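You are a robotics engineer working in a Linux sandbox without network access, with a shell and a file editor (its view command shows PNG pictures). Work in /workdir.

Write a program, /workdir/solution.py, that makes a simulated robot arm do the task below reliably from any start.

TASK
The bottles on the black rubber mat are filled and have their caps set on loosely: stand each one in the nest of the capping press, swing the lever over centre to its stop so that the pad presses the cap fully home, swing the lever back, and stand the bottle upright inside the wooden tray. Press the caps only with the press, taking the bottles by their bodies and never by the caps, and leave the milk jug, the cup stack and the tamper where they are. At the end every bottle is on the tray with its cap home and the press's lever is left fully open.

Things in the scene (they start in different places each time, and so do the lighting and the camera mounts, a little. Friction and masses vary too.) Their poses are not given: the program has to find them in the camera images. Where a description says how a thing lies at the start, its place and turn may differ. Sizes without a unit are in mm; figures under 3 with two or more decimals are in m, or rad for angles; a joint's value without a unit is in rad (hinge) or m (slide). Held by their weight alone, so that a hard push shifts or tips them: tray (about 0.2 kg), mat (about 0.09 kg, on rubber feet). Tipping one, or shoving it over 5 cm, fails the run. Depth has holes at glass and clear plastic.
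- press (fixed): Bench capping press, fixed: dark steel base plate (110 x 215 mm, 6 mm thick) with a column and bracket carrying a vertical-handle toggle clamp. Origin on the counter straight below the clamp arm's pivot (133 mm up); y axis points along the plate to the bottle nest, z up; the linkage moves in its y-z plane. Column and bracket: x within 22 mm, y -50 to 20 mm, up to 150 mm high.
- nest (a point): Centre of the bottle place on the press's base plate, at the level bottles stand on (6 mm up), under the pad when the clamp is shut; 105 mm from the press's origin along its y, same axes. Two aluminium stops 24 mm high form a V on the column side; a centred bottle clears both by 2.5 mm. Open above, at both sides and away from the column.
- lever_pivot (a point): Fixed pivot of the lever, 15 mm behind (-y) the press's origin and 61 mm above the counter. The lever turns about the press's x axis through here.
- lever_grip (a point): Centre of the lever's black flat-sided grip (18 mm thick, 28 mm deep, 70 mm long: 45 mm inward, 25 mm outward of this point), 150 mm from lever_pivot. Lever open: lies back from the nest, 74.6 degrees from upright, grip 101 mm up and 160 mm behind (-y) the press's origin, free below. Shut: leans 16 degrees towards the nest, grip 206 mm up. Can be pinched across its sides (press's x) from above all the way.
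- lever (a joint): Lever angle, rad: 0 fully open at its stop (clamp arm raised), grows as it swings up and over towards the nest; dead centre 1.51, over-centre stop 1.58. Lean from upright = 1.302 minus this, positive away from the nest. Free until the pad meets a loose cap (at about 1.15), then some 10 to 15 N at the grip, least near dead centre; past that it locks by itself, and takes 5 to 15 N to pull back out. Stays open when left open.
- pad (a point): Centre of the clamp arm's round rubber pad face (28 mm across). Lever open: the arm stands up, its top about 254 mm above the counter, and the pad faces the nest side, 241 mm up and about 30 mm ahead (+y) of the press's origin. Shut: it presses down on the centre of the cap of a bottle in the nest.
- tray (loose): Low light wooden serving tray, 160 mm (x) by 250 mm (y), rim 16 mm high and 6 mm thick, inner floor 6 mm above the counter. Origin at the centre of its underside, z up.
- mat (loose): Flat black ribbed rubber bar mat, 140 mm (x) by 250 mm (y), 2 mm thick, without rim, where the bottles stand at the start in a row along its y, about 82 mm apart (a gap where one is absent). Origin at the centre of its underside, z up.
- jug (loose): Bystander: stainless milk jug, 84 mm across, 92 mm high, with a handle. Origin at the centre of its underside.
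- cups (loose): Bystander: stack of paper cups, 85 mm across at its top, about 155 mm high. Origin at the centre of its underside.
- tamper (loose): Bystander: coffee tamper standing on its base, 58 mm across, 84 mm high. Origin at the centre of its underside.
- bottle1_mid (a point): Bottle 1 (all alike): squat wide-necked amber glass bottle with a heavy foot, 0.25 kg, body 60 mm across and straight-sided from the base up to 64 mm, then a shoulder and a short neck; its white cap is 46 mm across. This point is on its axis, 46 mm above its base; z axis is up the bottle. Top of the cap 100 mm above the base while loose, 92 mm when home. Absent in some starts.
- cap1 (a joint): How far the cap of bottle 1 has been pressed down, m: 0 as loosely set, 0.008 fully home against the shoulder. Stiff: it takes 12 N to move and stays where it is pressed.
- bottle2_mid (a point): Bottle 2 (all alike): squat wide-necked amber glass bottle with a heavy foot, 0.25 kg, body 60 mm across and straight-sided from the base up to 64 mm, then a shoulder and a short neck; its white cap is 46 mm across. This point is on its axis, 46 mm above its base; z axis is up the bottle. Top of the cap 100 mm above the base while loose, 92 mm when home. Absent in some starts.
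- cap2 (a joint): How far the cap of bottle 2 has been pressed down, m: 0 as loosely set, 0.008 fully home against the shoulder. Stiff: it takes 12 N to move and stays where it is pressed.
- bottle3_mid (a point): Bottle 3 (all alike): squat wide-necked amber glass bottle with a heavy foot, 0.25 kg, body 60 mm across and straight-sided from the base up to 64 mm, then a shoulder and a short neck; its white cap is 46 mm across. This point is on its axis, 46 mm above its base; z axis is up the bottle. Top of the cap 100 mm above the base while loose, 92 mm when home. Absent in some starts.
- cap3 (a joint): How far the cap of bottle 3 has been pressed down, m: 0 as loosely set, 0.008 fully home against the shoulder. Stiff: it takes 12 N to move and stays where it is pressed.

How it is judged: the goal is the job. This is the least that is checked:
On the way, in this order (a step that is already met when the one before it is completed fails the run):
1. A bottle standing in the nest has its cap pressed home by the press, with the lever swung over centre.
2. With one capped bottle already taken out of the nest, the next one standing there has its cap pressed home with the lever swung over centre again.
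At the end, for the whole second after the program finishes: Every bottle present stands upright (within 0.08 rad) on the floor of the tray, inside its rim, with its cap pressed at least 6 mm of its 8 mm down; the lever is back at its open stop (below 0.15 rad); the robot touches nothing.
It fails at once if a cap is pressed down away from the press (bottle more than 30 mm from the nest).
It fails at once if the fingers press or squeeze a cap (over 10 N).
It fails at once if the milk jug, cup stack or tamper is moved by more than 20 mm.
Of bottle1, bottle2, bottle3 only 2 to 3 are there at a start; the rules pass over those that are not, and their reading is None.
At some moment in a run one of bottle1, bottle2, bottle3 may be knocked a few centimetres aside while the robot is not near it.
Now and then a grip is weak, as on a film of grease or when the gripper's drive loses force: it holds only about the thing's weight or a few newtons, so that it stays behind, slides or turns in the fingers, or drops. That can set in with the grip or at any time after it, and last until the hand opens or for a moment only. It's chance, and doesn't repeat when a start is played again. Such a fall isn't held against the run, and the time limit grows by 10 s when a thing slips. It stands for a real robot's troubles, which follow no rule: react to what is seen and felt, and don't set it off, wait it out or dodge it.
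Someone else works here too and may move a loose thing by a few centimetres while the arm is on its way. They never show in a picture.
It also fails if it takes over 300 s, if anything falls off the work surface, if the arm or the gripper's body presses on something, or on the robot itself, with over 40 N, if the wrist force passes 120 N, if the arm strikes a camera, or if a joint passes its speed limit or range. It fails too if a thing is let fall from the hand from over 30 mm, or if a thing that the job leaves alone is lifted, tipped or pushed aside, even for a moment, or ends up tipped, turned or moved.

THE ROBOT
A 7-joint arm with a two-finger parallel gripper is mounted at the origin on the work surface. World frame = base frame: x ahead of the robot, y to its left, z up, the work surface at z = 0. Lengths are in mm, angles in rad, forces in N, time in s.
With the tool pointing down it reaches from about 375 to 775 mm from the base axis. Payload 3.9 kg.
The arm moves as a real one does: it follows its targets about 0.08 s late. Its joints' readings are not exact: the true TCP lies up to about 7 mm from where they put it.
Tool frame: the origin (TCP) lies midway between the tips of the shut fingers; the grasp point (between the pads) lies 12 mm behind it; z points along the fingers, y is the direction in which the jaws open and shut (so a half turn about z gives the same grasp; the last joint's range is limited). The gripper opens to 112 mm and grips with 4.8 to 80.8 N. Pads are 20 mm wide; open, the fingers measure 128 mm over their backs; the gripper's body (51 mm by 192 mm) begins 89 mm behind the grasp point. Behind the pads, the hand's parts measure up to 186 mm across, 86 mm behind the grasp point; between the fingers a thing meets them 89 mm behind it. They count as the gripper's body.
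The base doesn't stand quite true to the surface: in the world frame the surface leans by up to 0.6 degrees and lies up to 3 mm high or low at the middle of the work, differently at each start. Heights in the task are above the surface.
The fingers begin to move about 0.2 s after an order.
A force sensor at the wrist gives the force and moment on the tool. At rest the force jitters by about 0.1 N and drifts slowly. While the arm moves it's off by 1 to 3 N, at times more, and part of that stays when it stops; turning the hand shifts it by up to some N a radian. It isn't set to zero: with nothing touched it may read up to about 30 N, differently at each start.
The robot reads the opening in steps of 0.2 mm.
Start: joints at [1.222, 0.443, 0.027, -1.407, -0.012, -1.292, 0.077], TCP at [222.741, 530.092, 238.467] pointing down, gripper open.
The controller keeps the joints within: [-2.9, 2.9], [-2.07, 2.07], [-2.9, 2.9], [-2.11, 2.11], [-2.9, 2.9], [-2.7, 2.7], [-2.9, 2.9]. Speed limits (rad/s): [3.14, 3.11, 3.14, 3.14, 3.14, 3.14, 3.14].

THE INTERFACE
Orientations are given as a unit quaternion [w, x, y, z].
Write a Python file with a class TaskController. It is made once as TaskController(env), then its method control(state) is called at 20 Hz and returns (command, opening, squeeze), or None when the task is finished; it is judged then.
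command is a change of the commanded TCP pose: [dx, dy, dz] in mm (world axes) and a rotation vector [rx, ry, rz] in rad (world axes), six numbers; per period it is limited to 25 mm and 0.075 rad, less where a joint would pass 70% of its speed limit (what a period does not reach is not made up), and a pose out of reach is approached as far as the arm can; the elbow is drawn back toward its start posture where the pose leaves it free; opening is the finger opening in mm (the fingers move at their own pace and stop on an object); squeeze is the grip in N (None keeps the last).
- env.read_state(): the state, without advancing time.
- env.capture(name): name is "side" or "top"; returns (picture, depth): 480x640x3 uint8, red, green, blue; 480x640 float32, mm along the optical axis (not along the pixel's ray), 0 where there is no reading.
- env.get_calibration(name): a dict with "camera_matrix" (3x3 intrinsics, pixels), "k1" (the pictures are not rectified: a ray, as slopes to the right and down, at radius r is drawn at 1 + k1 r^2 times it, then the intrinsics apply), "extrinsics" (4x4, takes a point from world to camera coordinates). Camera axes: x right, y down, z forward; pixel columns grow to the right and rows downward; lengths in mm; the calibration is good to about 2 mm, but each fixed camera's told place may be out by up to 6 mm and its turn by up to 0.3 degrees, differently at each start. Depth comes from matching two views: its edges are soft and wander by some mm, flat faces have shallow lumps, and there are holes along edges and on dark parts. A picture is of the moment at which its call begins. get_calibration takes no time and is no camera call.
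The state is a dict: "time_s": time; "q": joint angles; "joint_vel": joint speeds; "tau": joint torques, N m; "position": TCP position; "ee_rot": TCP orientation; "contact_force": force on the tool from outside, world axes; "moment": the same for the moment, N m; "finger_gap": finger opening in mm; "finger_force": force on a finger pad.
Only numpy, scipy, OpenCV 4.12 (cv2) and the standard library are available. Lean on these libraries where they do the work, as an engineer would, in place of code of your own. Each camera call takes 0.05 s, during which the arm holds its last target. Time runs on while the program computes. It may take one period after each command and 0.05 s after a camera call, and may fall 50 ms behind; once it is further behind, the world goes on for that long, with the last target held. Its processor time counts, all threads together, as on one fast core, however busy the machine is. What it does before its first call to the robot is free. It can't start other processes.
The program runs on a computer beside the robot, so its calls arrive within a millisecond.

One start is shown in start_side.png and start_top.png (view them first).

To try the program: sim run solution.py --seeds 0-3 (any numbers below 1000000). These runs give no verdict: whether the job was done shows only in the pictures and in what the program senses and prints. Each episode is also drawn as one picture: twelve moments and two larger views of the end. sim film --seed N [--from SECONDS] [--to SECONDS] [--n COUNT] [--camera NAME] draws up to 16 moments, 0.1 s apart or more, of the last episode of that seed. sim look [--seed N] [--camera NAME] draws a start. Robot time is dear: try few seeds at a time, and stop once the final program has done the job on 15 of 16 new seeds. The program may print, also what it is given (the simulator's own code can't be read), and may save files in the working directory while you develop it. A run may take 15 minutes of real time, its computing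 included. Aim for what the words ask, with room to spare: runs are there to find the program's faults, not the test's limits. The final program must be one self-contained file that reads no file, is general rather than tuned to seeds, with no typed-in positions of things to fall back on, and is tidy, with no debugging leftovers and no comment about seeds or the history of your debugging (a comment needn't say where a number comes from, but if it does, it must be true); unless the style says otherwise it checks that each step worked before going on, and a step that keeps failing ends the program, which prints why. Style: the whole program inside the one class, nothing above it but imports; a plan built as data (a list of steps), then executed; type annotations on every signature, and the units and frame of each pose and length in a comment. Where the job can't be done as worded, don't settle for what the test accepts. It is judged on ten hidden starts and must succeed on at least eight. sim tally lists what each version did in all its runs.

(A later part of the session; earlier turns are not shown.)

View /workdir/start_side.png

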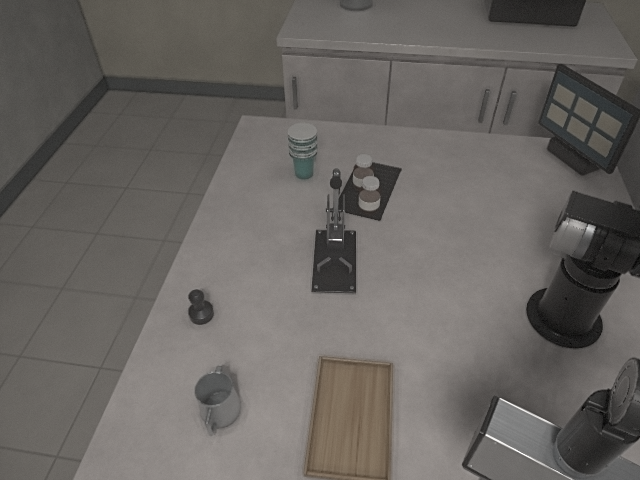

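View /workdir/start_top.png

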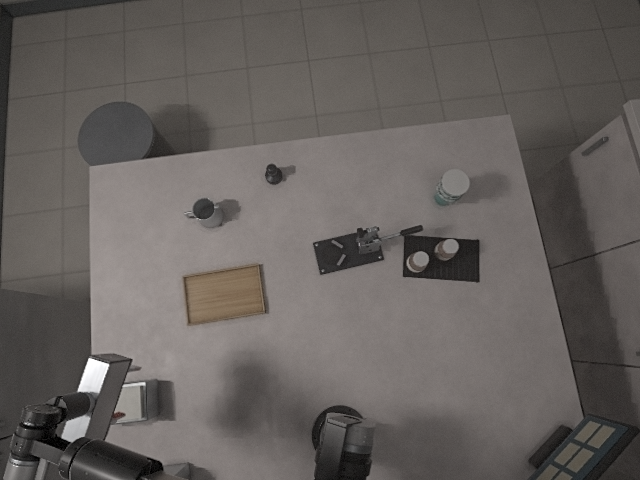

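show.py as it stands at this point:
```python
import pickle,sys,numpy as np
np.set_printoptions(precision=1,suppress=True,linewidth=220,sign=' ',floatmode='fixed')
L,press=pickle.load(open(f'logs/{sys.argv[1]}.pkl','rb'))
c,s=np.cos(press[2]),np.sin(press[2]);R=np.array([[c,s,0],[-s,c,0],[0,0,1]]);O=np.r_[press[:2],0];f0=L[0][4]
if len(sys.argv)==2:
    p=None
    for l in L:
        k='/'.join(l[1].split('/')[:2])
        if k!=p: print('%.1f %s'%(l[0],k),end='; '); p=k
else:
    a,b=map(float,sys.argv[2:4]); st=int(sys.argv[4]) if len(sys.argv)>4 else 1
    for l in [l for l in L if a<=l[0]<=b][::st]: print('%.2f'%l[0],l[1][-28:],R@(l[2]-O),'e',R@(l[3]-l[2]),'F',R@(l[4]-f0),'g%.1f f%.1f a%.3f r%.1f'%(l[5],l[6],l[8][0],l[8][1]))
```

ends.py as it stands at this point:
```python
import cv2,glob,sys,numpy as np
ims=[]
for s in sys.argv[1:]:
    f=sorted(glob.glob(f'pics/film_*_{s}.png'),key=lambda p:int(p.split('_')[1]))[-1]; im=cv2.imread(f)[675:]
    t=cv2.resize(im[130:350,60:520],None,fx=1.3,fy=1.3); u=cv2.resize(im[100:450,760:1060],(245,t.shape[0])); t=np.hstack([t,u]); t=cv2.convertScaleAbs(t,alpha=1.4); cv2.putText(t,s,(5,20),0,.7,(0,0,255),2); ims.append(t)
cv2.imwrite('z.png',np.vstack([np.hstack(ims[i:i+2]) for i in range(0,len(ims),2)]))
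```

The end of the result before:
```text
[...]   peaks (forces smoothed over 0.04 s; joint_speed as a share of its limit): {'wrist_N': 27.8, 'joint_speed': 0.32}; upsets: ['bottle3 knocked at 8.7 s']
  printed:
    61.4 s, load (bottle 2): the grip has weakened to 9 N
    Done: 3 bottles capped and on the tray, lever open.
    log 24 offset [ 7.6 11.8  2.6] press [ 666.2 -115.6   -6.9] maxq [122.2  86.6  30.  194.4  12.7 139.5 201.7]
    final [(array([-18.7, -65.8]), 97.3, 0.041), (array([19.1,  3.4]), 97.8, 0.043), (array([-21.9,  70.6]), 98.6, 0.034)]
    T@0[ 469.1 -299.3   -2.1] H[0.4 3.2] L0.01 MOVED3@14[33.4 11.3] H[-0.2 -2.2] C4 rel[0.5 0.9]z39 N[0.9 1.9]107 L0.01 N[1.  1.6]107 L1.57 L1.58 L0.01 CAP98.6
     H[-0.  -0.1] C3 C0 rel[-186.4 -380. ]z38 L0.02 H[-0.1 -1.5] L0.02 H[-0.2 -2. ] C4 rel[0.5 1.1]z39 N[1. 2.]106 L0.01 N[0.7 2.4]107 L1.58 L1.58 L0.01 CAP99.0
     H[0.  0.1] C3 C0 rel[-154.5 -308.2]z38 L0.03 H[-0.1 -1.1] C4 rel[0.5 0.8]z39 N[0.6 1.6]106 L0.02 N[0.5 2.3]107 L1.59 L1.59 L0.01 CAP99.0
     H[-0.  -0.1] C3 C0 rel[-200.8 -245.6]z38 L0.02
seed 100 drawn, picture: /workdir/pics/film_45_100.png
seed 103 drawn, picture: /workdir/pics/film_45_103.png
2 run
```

```bash
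cd /workdir; cat dev.py - > fault3.py <<'E'
_C=TaskController
class TaskController(_C):
    def cramp(s,xy,h): return super().cramp(xy,h)+(40 if xy.ndim==2 else 0)
    def build_plan(s): return super().build_plan()[:5]
E
sim run fault3.py --seeds 103; python3 show.py 25
```

```text
seed 103: ran (66.02 s, 0.82 s of it while the program computed)
  peaks (forces smoothed over 0.04 s; joint_speed as a share of its limit): {'wrist_N': 29.82, 'joint_speed': 0.29}; upsets: ['bottle2 knocked at 25.0 s', 'tray was moved 18 mm at 30.9 s']
  printed:
    Done: 3 bottles capped and on the tray, lever open.
    log 25 offset [ 4.  -8.7  1.5] press [ 603.5 -126.8  -21.7] maxq [122.2  91.2  12.5 167.8   9.5 141.1 183.3]
    final [(array([-16.5, -64. ]), 98.3, 0.08), (array([ 20.2, 694. ]), 103.2, 0.009), (array([  4.6, 819.7]), 102.7, 0.051)]
    T@0[ 564.6 -375.1    2.2] H[1.  2.5] L0.00 H[-0.6 -1.2] C28 rel[0.8 0.6]z39 MOVED2@29[ 15.7 -41.4] N[ 1.8 -0.4]105 L0.01 N[1.6 0. ]106 L1.58 L1.58 L0.01 CAP98.4
     T@48[  0.5 -17.    0.4] H[-0.1 -0.3] C48 C5 rel[  74.6 -436.1]z42
seed 103 drawn, picture: /workdir/pics/film_46_103.png
1 run
0.1 survey/wait; 0.2 feel_nest/travel; 4.5 feel_nest/descend; 6.0 feel_nest/touch; 7.6 feel_nest/move; 7.9 feel_nest/touch; 10.6 feel_nest/move; 11.1 feel_nest/touch; 13.1 feel_nest/move; 14.0 load/pick; 19.5 load/carry; 23.2 load/move; 24.8 load/touch; 26.8 load/lower; 27.8 load/release; 29.2 shut_lever/grip_lever; 33.6 shut_lever/swing; 38.0 shut_lever/set_fingers; 38.8 open_lever/grip_lever; 40.3 open_lever/swing; 44.2 open_lever/set_fingers; 45.0 open_lever/rise; 45.8 open_lever/travel; 47.5 unload/pick; 52.3 unload/carry; 58.8 unload/lower; 62.8 unload/release; 64.2 ;
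```

```bash
cd /workdir; md5sum solution.py; sim run solution.py --seeds 200-207 | grep -v -e drawn -e printed:; python3 ends.py $(seq 200 207)
```

View /workdir/z.png

```text
7c8d6a7da56eaca3ff081615de726025  solution.py
seed 200: ran (106.65 s, 0.95 s of it while the program computed)
  peaks (forces smoothed over 0.04 s; joint_speed as a share of its limit): {'wrist_N': 16.98, 'joint_speed': 0.36}
    Done: 2 bottles capped and on the tray, lever open.
seed 201: ran (111.6 s, 0.9 s of it while the program computed)
  peaks (forces smoothed over 0.04 s; joint_speed as a share of its limit): {'wrist_N': 30.58, 'joint_speed': 0.31}; upsets: ['bottle3 knocked at 11.5 s']
    Done: 2 bottles capped and on the tray, lever open.
seed 202: ran (152.06 s, 1.51 s of it while the program computed)
  peaks (forces smoothed over 0.04 s; joint_speed as a share of its limit): {'wrist_N': 21.42, 'joint_speed': 0.34}; upsets: ['bottle1 knocked at 36.0 s']
    Done: 3 bottles capped and on the tray, lever open.
seed 203: ran (159.75 s, 1.65 s of it while the program computed)
  peaks (forces smoothed over 0.04 s; joint_speed as a share of its limit): {'wrist_N': 31.22, 'joint_speed': 0.33}; upsets: ['bottle3 knocked at 15.7 s', 'tray was moved 23 mm at 51.3 s']
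    Done: 3 bottles capped and on the tray, lever open.
seed 204: ran (168.66 s, 2.06 s of it while the program computed)
  peaks (forces smoothed over 0.04 s; joint_speed as a share of its limit): {'wrist_N': 29.65, 'joint_speed': 0.33}; upsets: ['bottle1 knocked at 25.5 s']
    94.5 s, unload (bottle 2): the grip has weakened to 16 N
    152.2 s, unload (bottle 3): the grip has weakened to 18 N
    Done: 3 bottles capped and on the tray, lever open.
seed 205: ran (154.23 s, 2.03 s of it while the program computed)
  peaks (forces smoothed over 0.04 s; joint_speed as a share of its limit): {'wrist_N': 19.4, 'joint_speed': 0.32}; upsets: ['bottle1 knocked at 26.0 s', 'tray was moved 21 mm at 50.5 s']
    Done: 3 bottles capped and on the tray, lever open.
seed 206: ran (178.79 s, 2.09 s of it while the program computed)
  peaks (forces smoothed over 0.04 s; joint_speed as a share of its limit): {'wrist_N': 17.01, 'joint_speed': 0.35}; upsets: ['tray was moved 22 mm at 51.3 s', 'bottle2 knocked at 73.4 s']
    80.8 s, shut lever (bottle 2): the bottle is not seated (17 mm off the nest)
    Done: 3 bottles capped and on the tray, lever open.
seed 207: ran (105.53 s, 1.03 s of it while the program computed)
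  peaks (forces smoothed over 0.04 s; joint_speed as a share of its limit): {'wrist_N': 22.18, 'joint_speed': 0.36}; upsets: ['tray was moved 16 mm at 2.4 s', 'bottle2 knocked at 56.9 s']
    Done: 2 bottles capped and on the tray, lever open.
8 run
```

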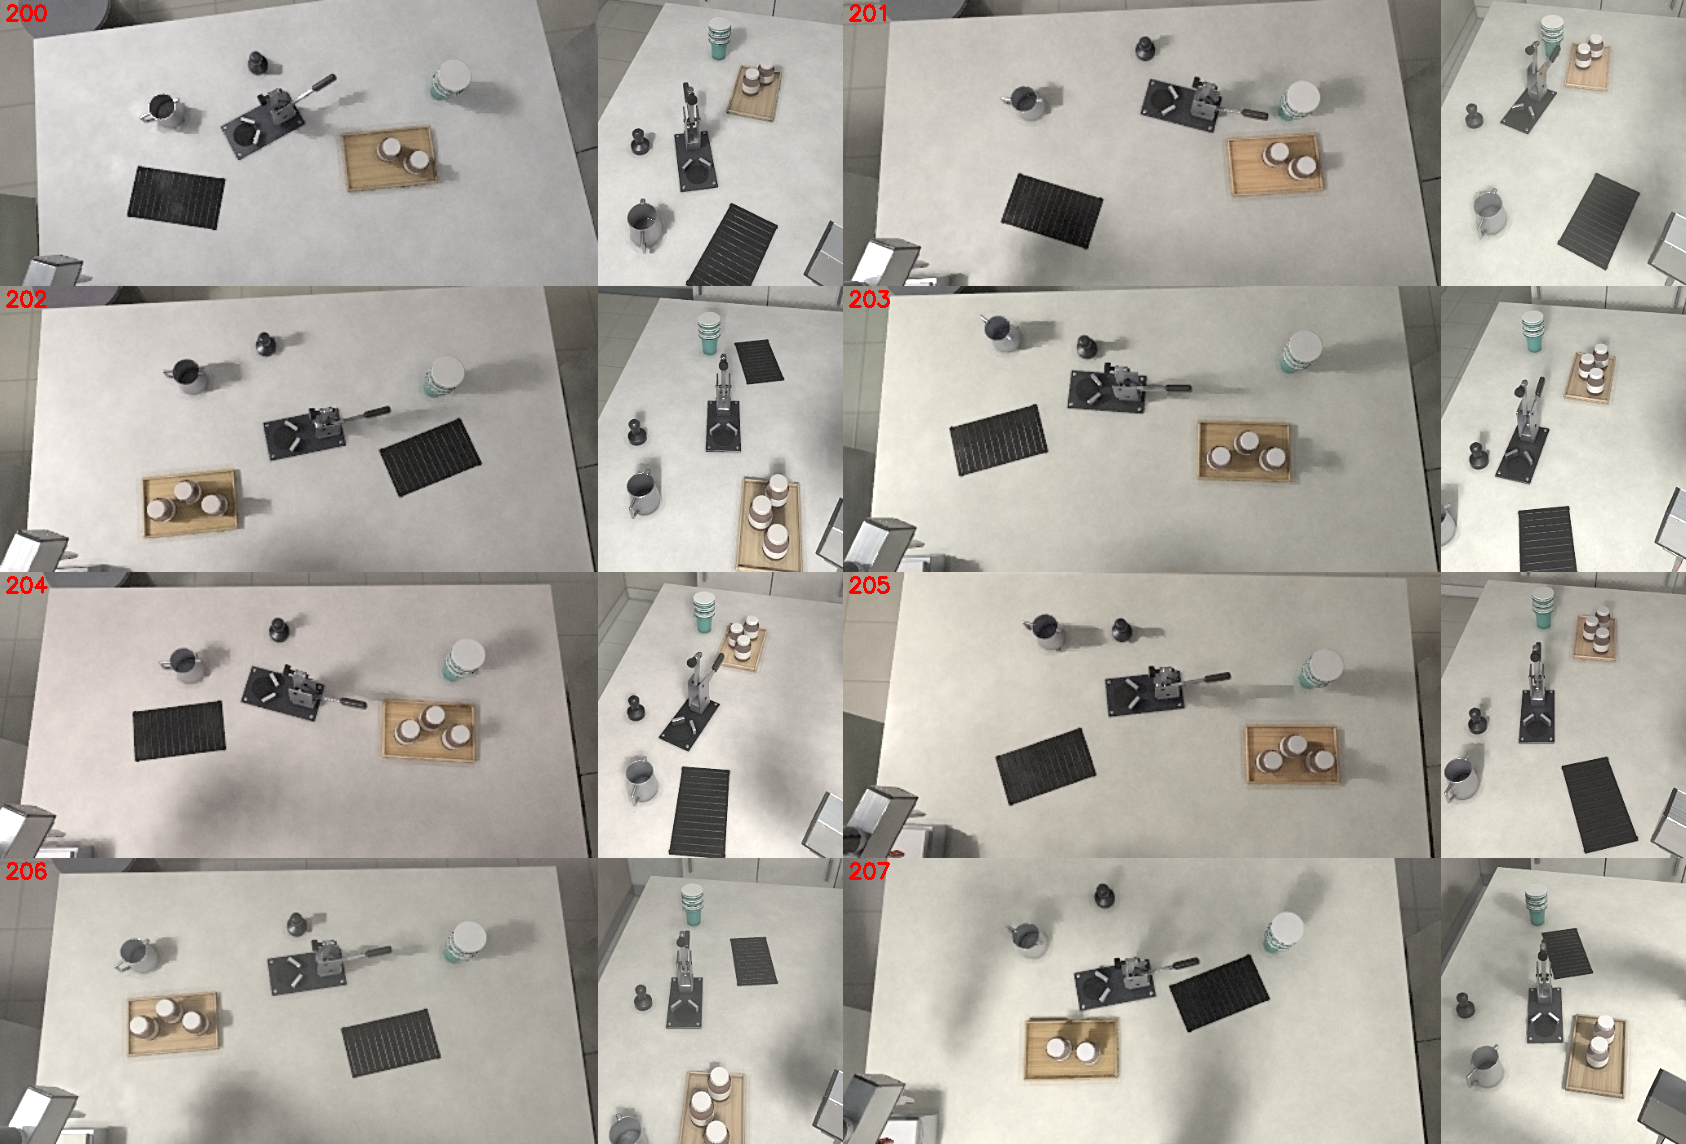

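```bash
cd /workdir; sim run solution.py --seeds 208-215 | grep -v -e drawn -e printed:; python3 ends.py $(seq 208 215); md5sum solution.py; sim tally | tail -15; cp $(ls pics/film_*_207.png) y.png
```

View /workdir/z.png

View /workdir/y.png

```text
seed 208: ran (152.1 s, 1.55 s of it while the program computed)
  peaks (forces smoothed over 0.04 s; joint_speed as a share of its limit): {'wrist_N': 30.92, 'joint_speed': 0.3}; upsets: ['bottle1 knocked at 33.4 s']
    Done: 3 bottles capped and on the tray, lever open.
seed 209: ran (167.51 s, 1.91 s of it while the program computed)
  peaks (forces smoothed over 0.04 s; joint_speed as a share of its limit): {'wrist_N': 30.11, 'joint_speed': 0.3}
    96.3 s, unload (bottle 2): the grip has weakened to 24 N
    102.7 s, unload (bottle 2): the grip has weakened to 22 N
    Done: 3 bottles capped and on the tray, lever open.
seed 210: ran (165.89 s, 2.04 s of it while the program computed)
  peaks (forces smoothed over 0.04 s; joint_speed as a share of its limit): {'wrist_N': 27.63, 'joint_speed': 0.32}; upsets: ['bottle2 knocked at 45.2 s', 'tray was moved 23 mm at 56.7 s']
    48.4 s, unload (bottle 1): the grip has weakened to 9 N
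    147.5 s, unload (bottle 3): the grip has weakened to 21 N
    Done: 3 bottles capped and on the tray, lever open.
seed 211: ran (150.66 s, 1.86 s of it while the program computed)
  peaks (forces smoothed over 0.04 s; joint_speed as a share of its limit): {'wrist_N': 22.06, 'joint_speed': 0.32}; upsets: ['bottle3 knocked at 30.0 s', 'tray was moved 22 mm at 49.6 s']
    Done: 3 bottles capped and on the tray, lever open.
seed 212: ran (113.77 s, 1.27 s of it while the program computed)
  peaks (forces smoothed over 0.04 s; joint_speed as a share of its limit): {'wrist_N': 27.18, 'joint_speed': 0.35}
    95.7 s, unload (bottle 2): the grip has weakened to 22 N
    Done: 2 bottles capped and on the tray, lever open.
seed 213: ran (154.62 s, 1.62 s of it while the program computed)
  peaks (forces smoothed over 0.04 s; joint_speed as a share of its limit): {'wrist_N': 21.35, 'joint_speed': 0.31}
    Done: 3 bottles capped and on the tray, lever open.
seed 214: ran (173.85 s, 2.1 s of it while the program computed)
  peaks (forces smoothed over 0.04 s; joint_speed as a share of its limit): {'wrist_N': 19.56, 'joint_speed': 0.4}; upsets: ['tray was moved 24 mm at 2.4 s', 'bottle3 knocked at 28.4 s']
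    35.7 s, shut lever (bottle 1): the bottle is not seated (27 mm off the nest)
    Done: 3 bottles capped and on the tray, lever open.
seed 215: ran (162.21 s, 1.76 s of it while the program computed)
  peaks (forces smoothed over 0.04 s; joint_speed as a share of its limit): {'wrist_N': 32.33, 'joint_speed': 0.33}; upsets: ['tray was moved 25 mm at 50.9 s', 'bottle1 knocked at 59.1 s']
    99.4 s, unload (bottle 2): the grip has weakened to 24 N
    Done: 3 bottles capped and on the tray, lever open.
8 run
7c8d6a7da56eaca3ff081615de726025  solution.py
version 1, probe.py: 12 runs, on seeds 0-11; peak wrist force 0 N, highest fall 0 mm, largest shift of a thing to be left alone 0 mm
version 2, dev.py: 1 runs, on seeds 2; peak wrist force 54 N, highest fall 1 mm, largest shift of a thing to be left alone 2 mm
version 3, probe2.py: 3 runs, on seeds 1-3; peak wrist force 14 N, highest fall 0 mm, largest shift of a thing to be left alone 0 mm
version 4, dev.py: 3 runs, on seeds 4-6; peak wrist force 49 N, highest fall 0 mm, largest shift of a thing to be left alone 4 mm
version 5, dev.py: 4 runs, on seeds 4,7-9; peak wrist force 29 N, highest fall 2 mm, largest shift of a thing to be left alone 66 mm
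version 6, dev.py: 8 runs, on seeds 10-17; peak wrist force 35 N, highest fall 1 mm, largest shift of a thing to be left alone 63 mm
version 7, fault.py: 2 runs, on seeds 18-19; peak wrist force 25 N, highest fall 0 mm, largest shift of a thing to be left alone 3 mm
version 8, fault2.py: 2 runs, on seeds 18-19; peak wrist force 25 N, highest fall 32 mm, largest shift of a thing to be left alone 8 mm
version 9, solution.py: 8 runs, on seeds 100-107; peak wrist force 45 N, highest fall 0 mm, largest shift of a thing to be left alone 19 mm
version 10, dev.py: 2 runs, on seeds 100,103; peak wrist force 29 N, highest fall 0 mm, largest shift of a thing to be left alone 6 mm
version 11, fault3.py: 1 runs, on seeds 103; peak wrist force 30 N, highest fall 0 mm, largest shift of a thing to be left alone 0 mm
version 12, solution.py as it stands: 16 runs, on seeds 200-215; peak wrist force 32 N, highest fall 0 mm, largest shift of a thing to be left alone 11 mm
```

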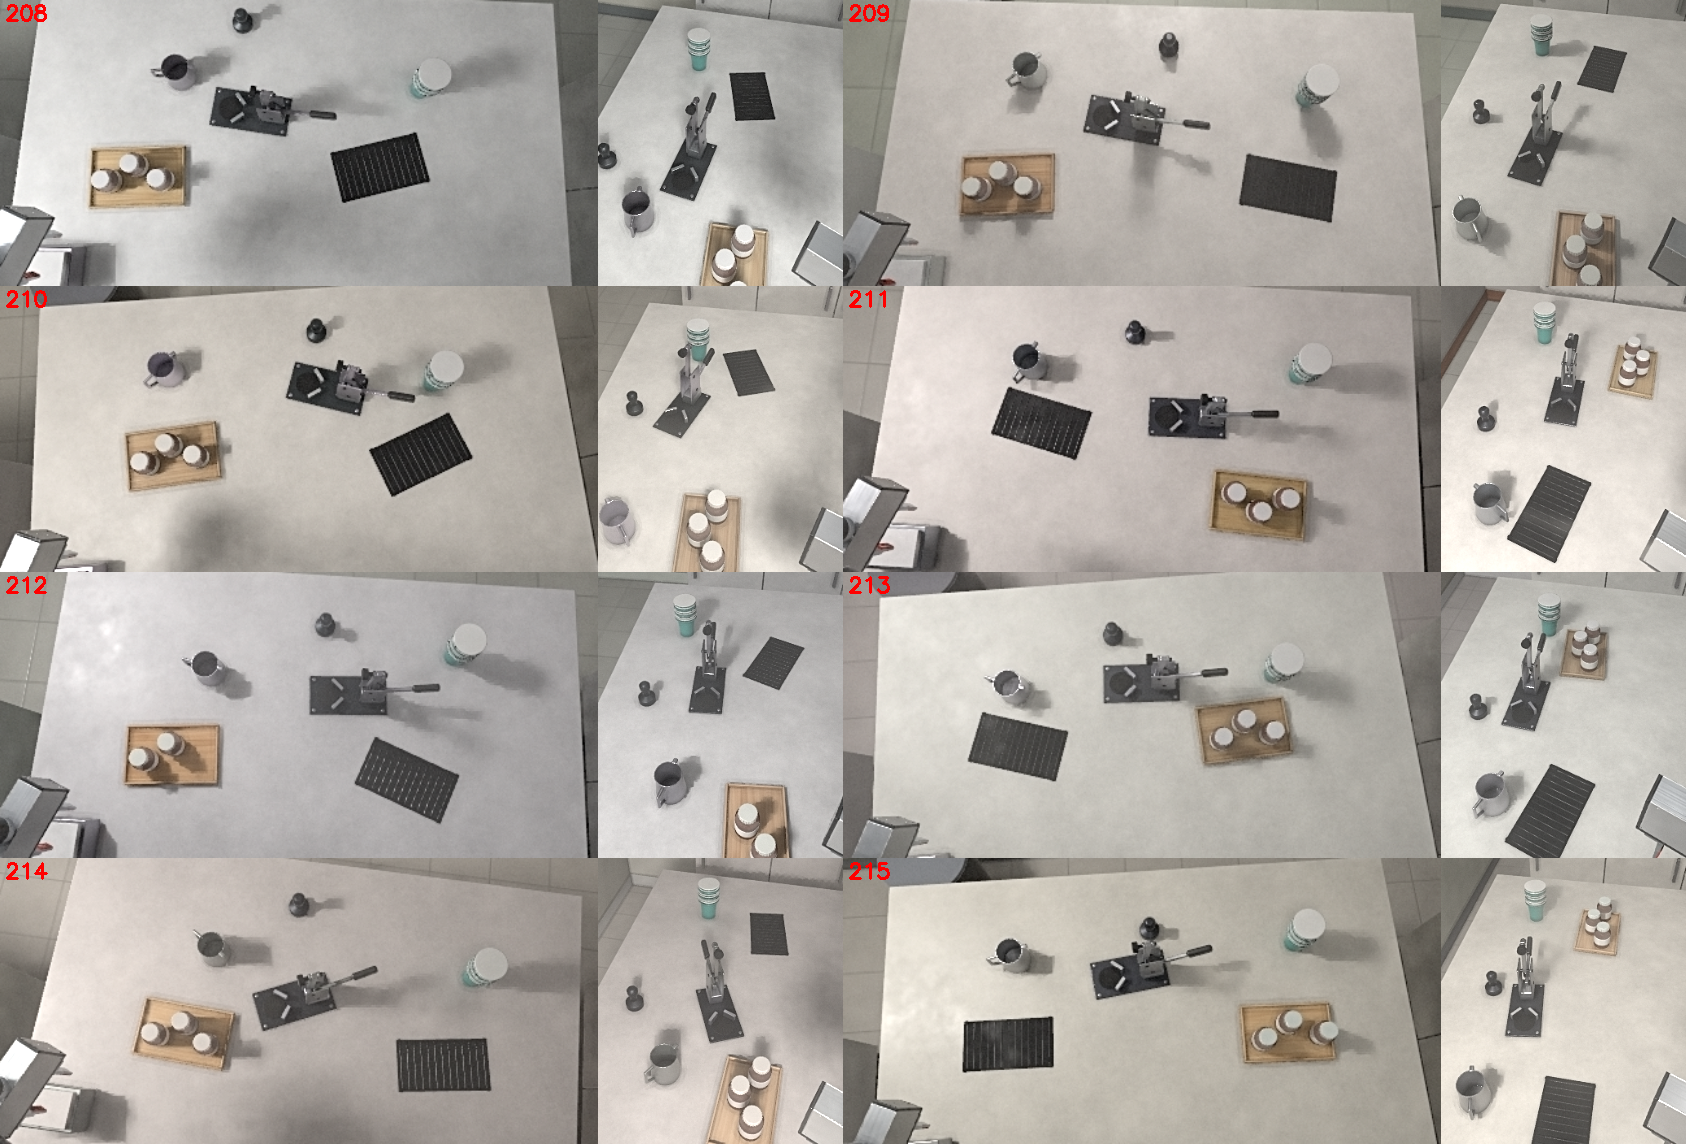

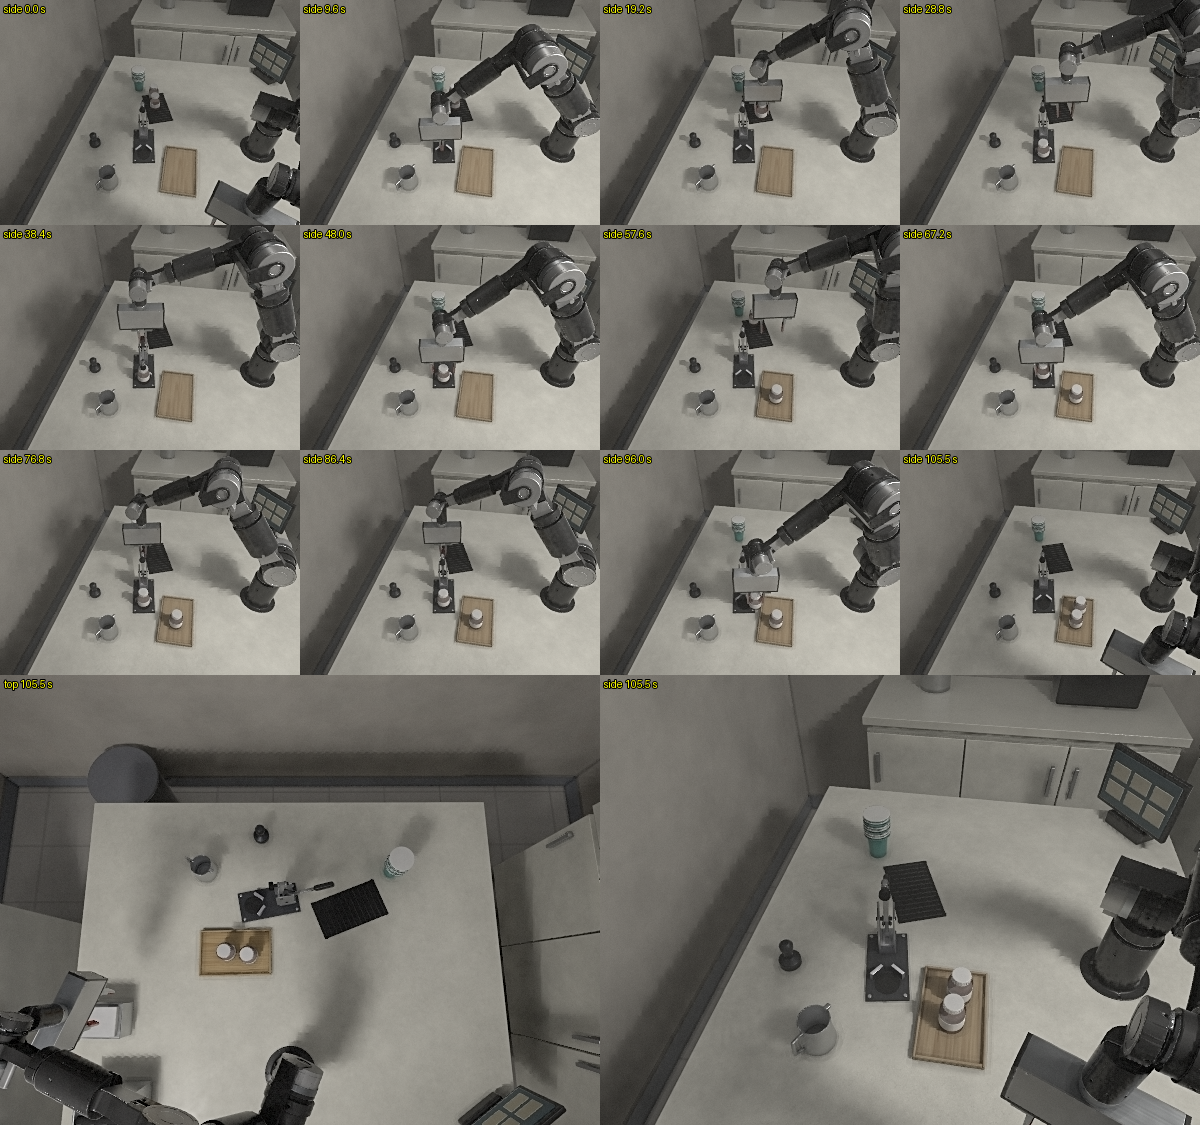

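```bash
cd /workdir; sim film --seed 9 --from 42.8 --to 44.3 --n 4 --camera top; for s in $(seq 200 215) 100 101 102 104 105 106 107 7 8 10 11 12 13 14 15 16 17; do f=$(sim film --seed $s --from 0 --to 400 --n 2 --camera top | awk '{print $2}'); cp $f se_$s.png; done; python3 -c "
import cv2; print(cv2.imread('se_200.png').shape)"; ls pics | grep part_.*_9.png
```

```text
picture: /workdir/pics/part_4_9.png
(450, 1200, 3)
part_4_9.png
```

```bash
cd /workdir; python3 - <<'E'
import cv2,numpy as np
def sheet(seeds,name):
    t=[]
    for s in seeds:
        im=cv2.imread(f'se_{s}.png',0); a,b=im[120:330,130:500],im[120:330,730:1100]
        d=cv2.convertScaleAbs(np.dstack([b,b,a]),alpha=1.5); d=cv2.resize(d,None,fx=1.35,fy=1.35); cv2.putText(d,str(s),(5,20),0,.7,(0,255,0),2); t.append(d)
    cv2.imwrite(name,np.vstack([np.hstack(t[i:i+4]) for i in range(0,len(t),4)]))
sheet(range(200,216),'z.png'); sheet([100,101,102,104,105,106,107,7,8,10,11,12,13,14,15,17],'y.png')
E
```

View /workdir/z.png

View /workdir/y.png

View /workdir/pics/part_4_9.png

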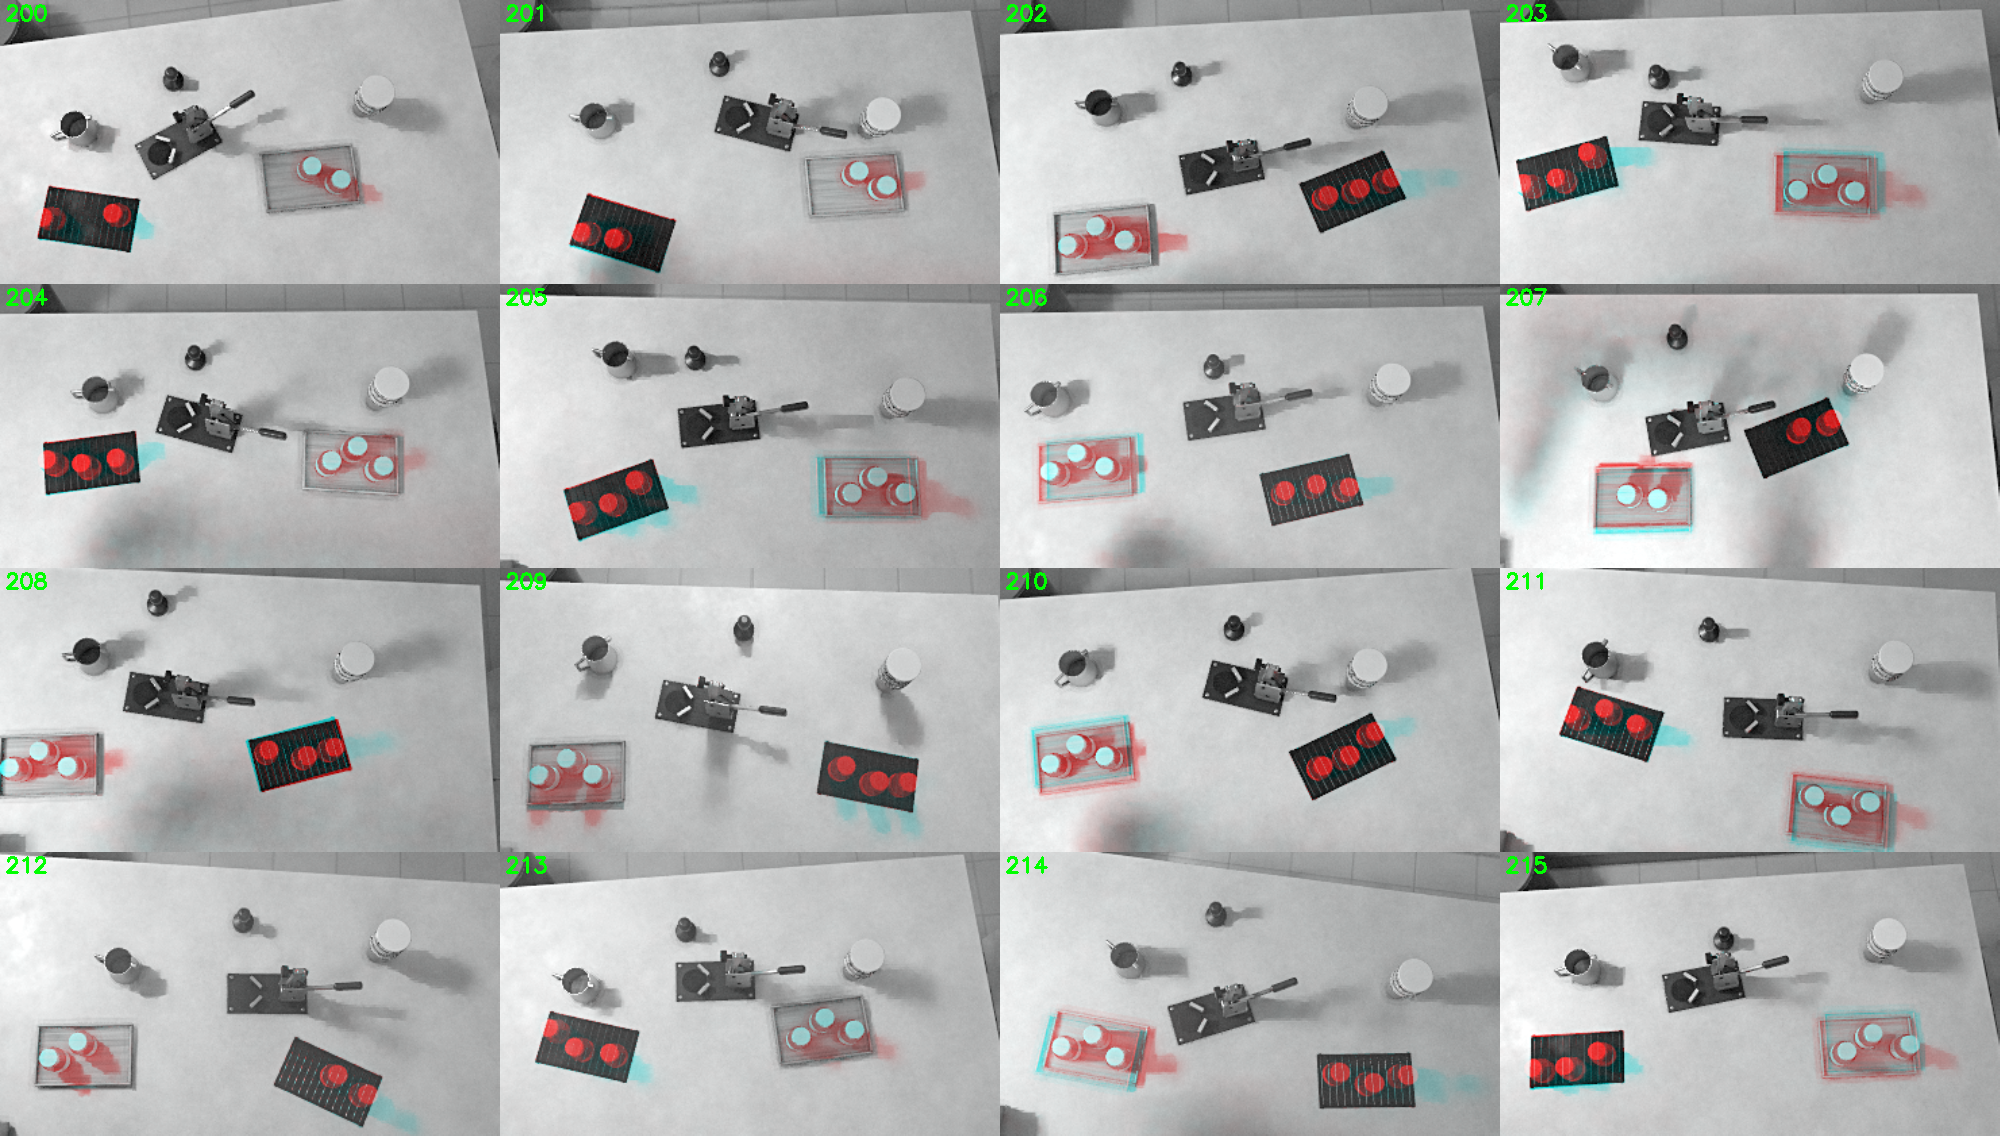

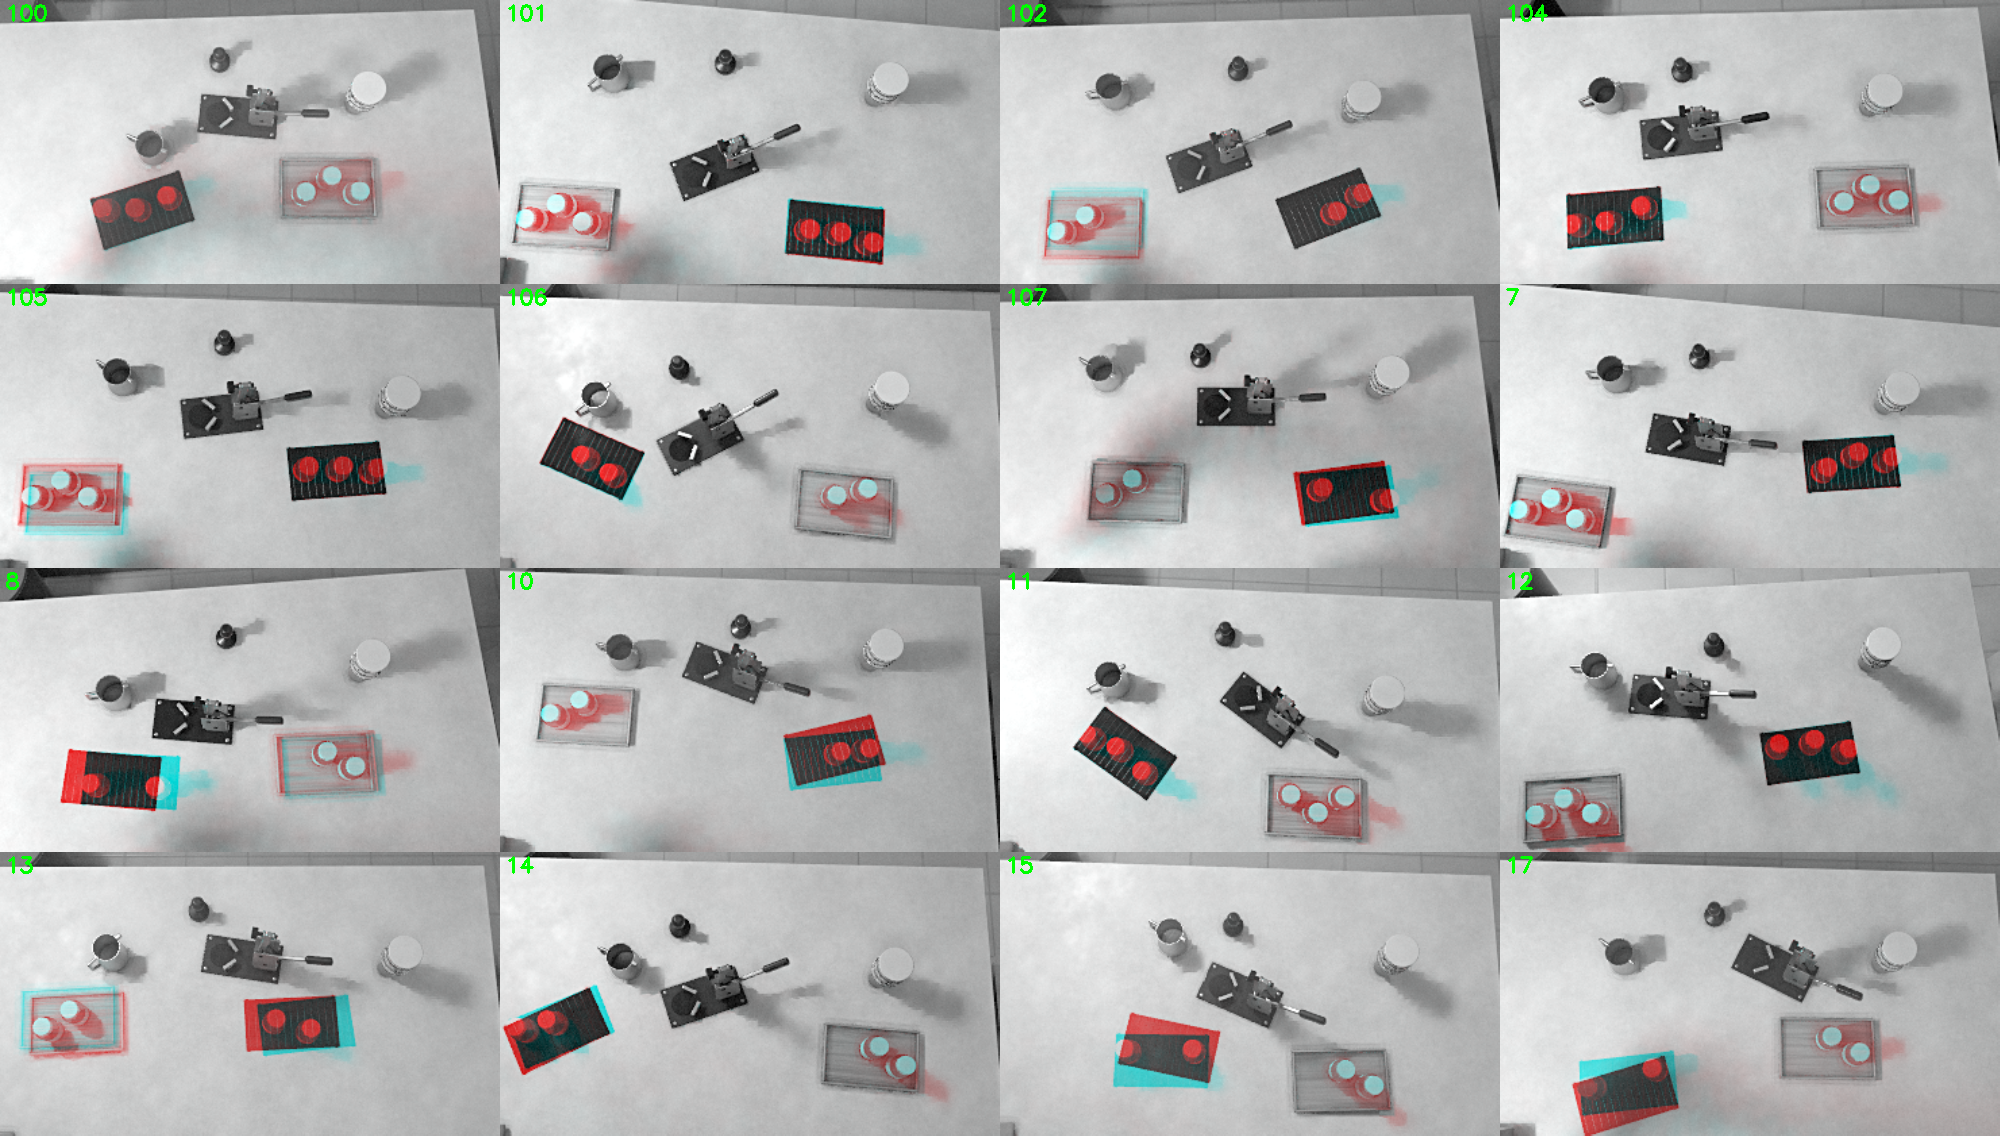

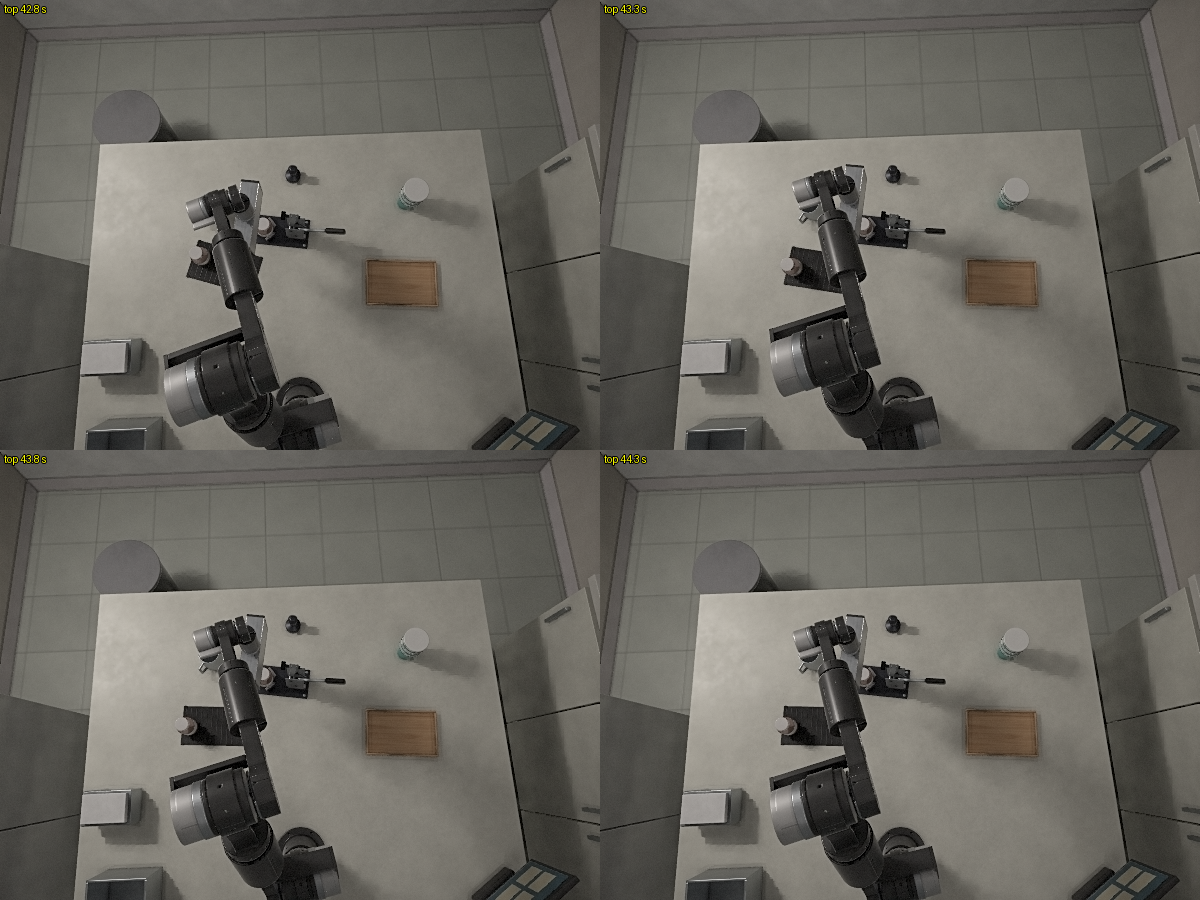

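```bash
cd /workdir; mkdir -p scratch; for f in *; do case $f in solution.py|start_*.png|pics|scratch) ;; *) mv $f scratch/;; esac; done; grep -n -i -E "seed|debug|open\(|pickle" solution.py; md5sum solution.py; ls
```

```text
7c8d6a7da56eaca3ff081615de726025  solution.py
pics
scratch
solution.py
start_side.png
start_top.png
```

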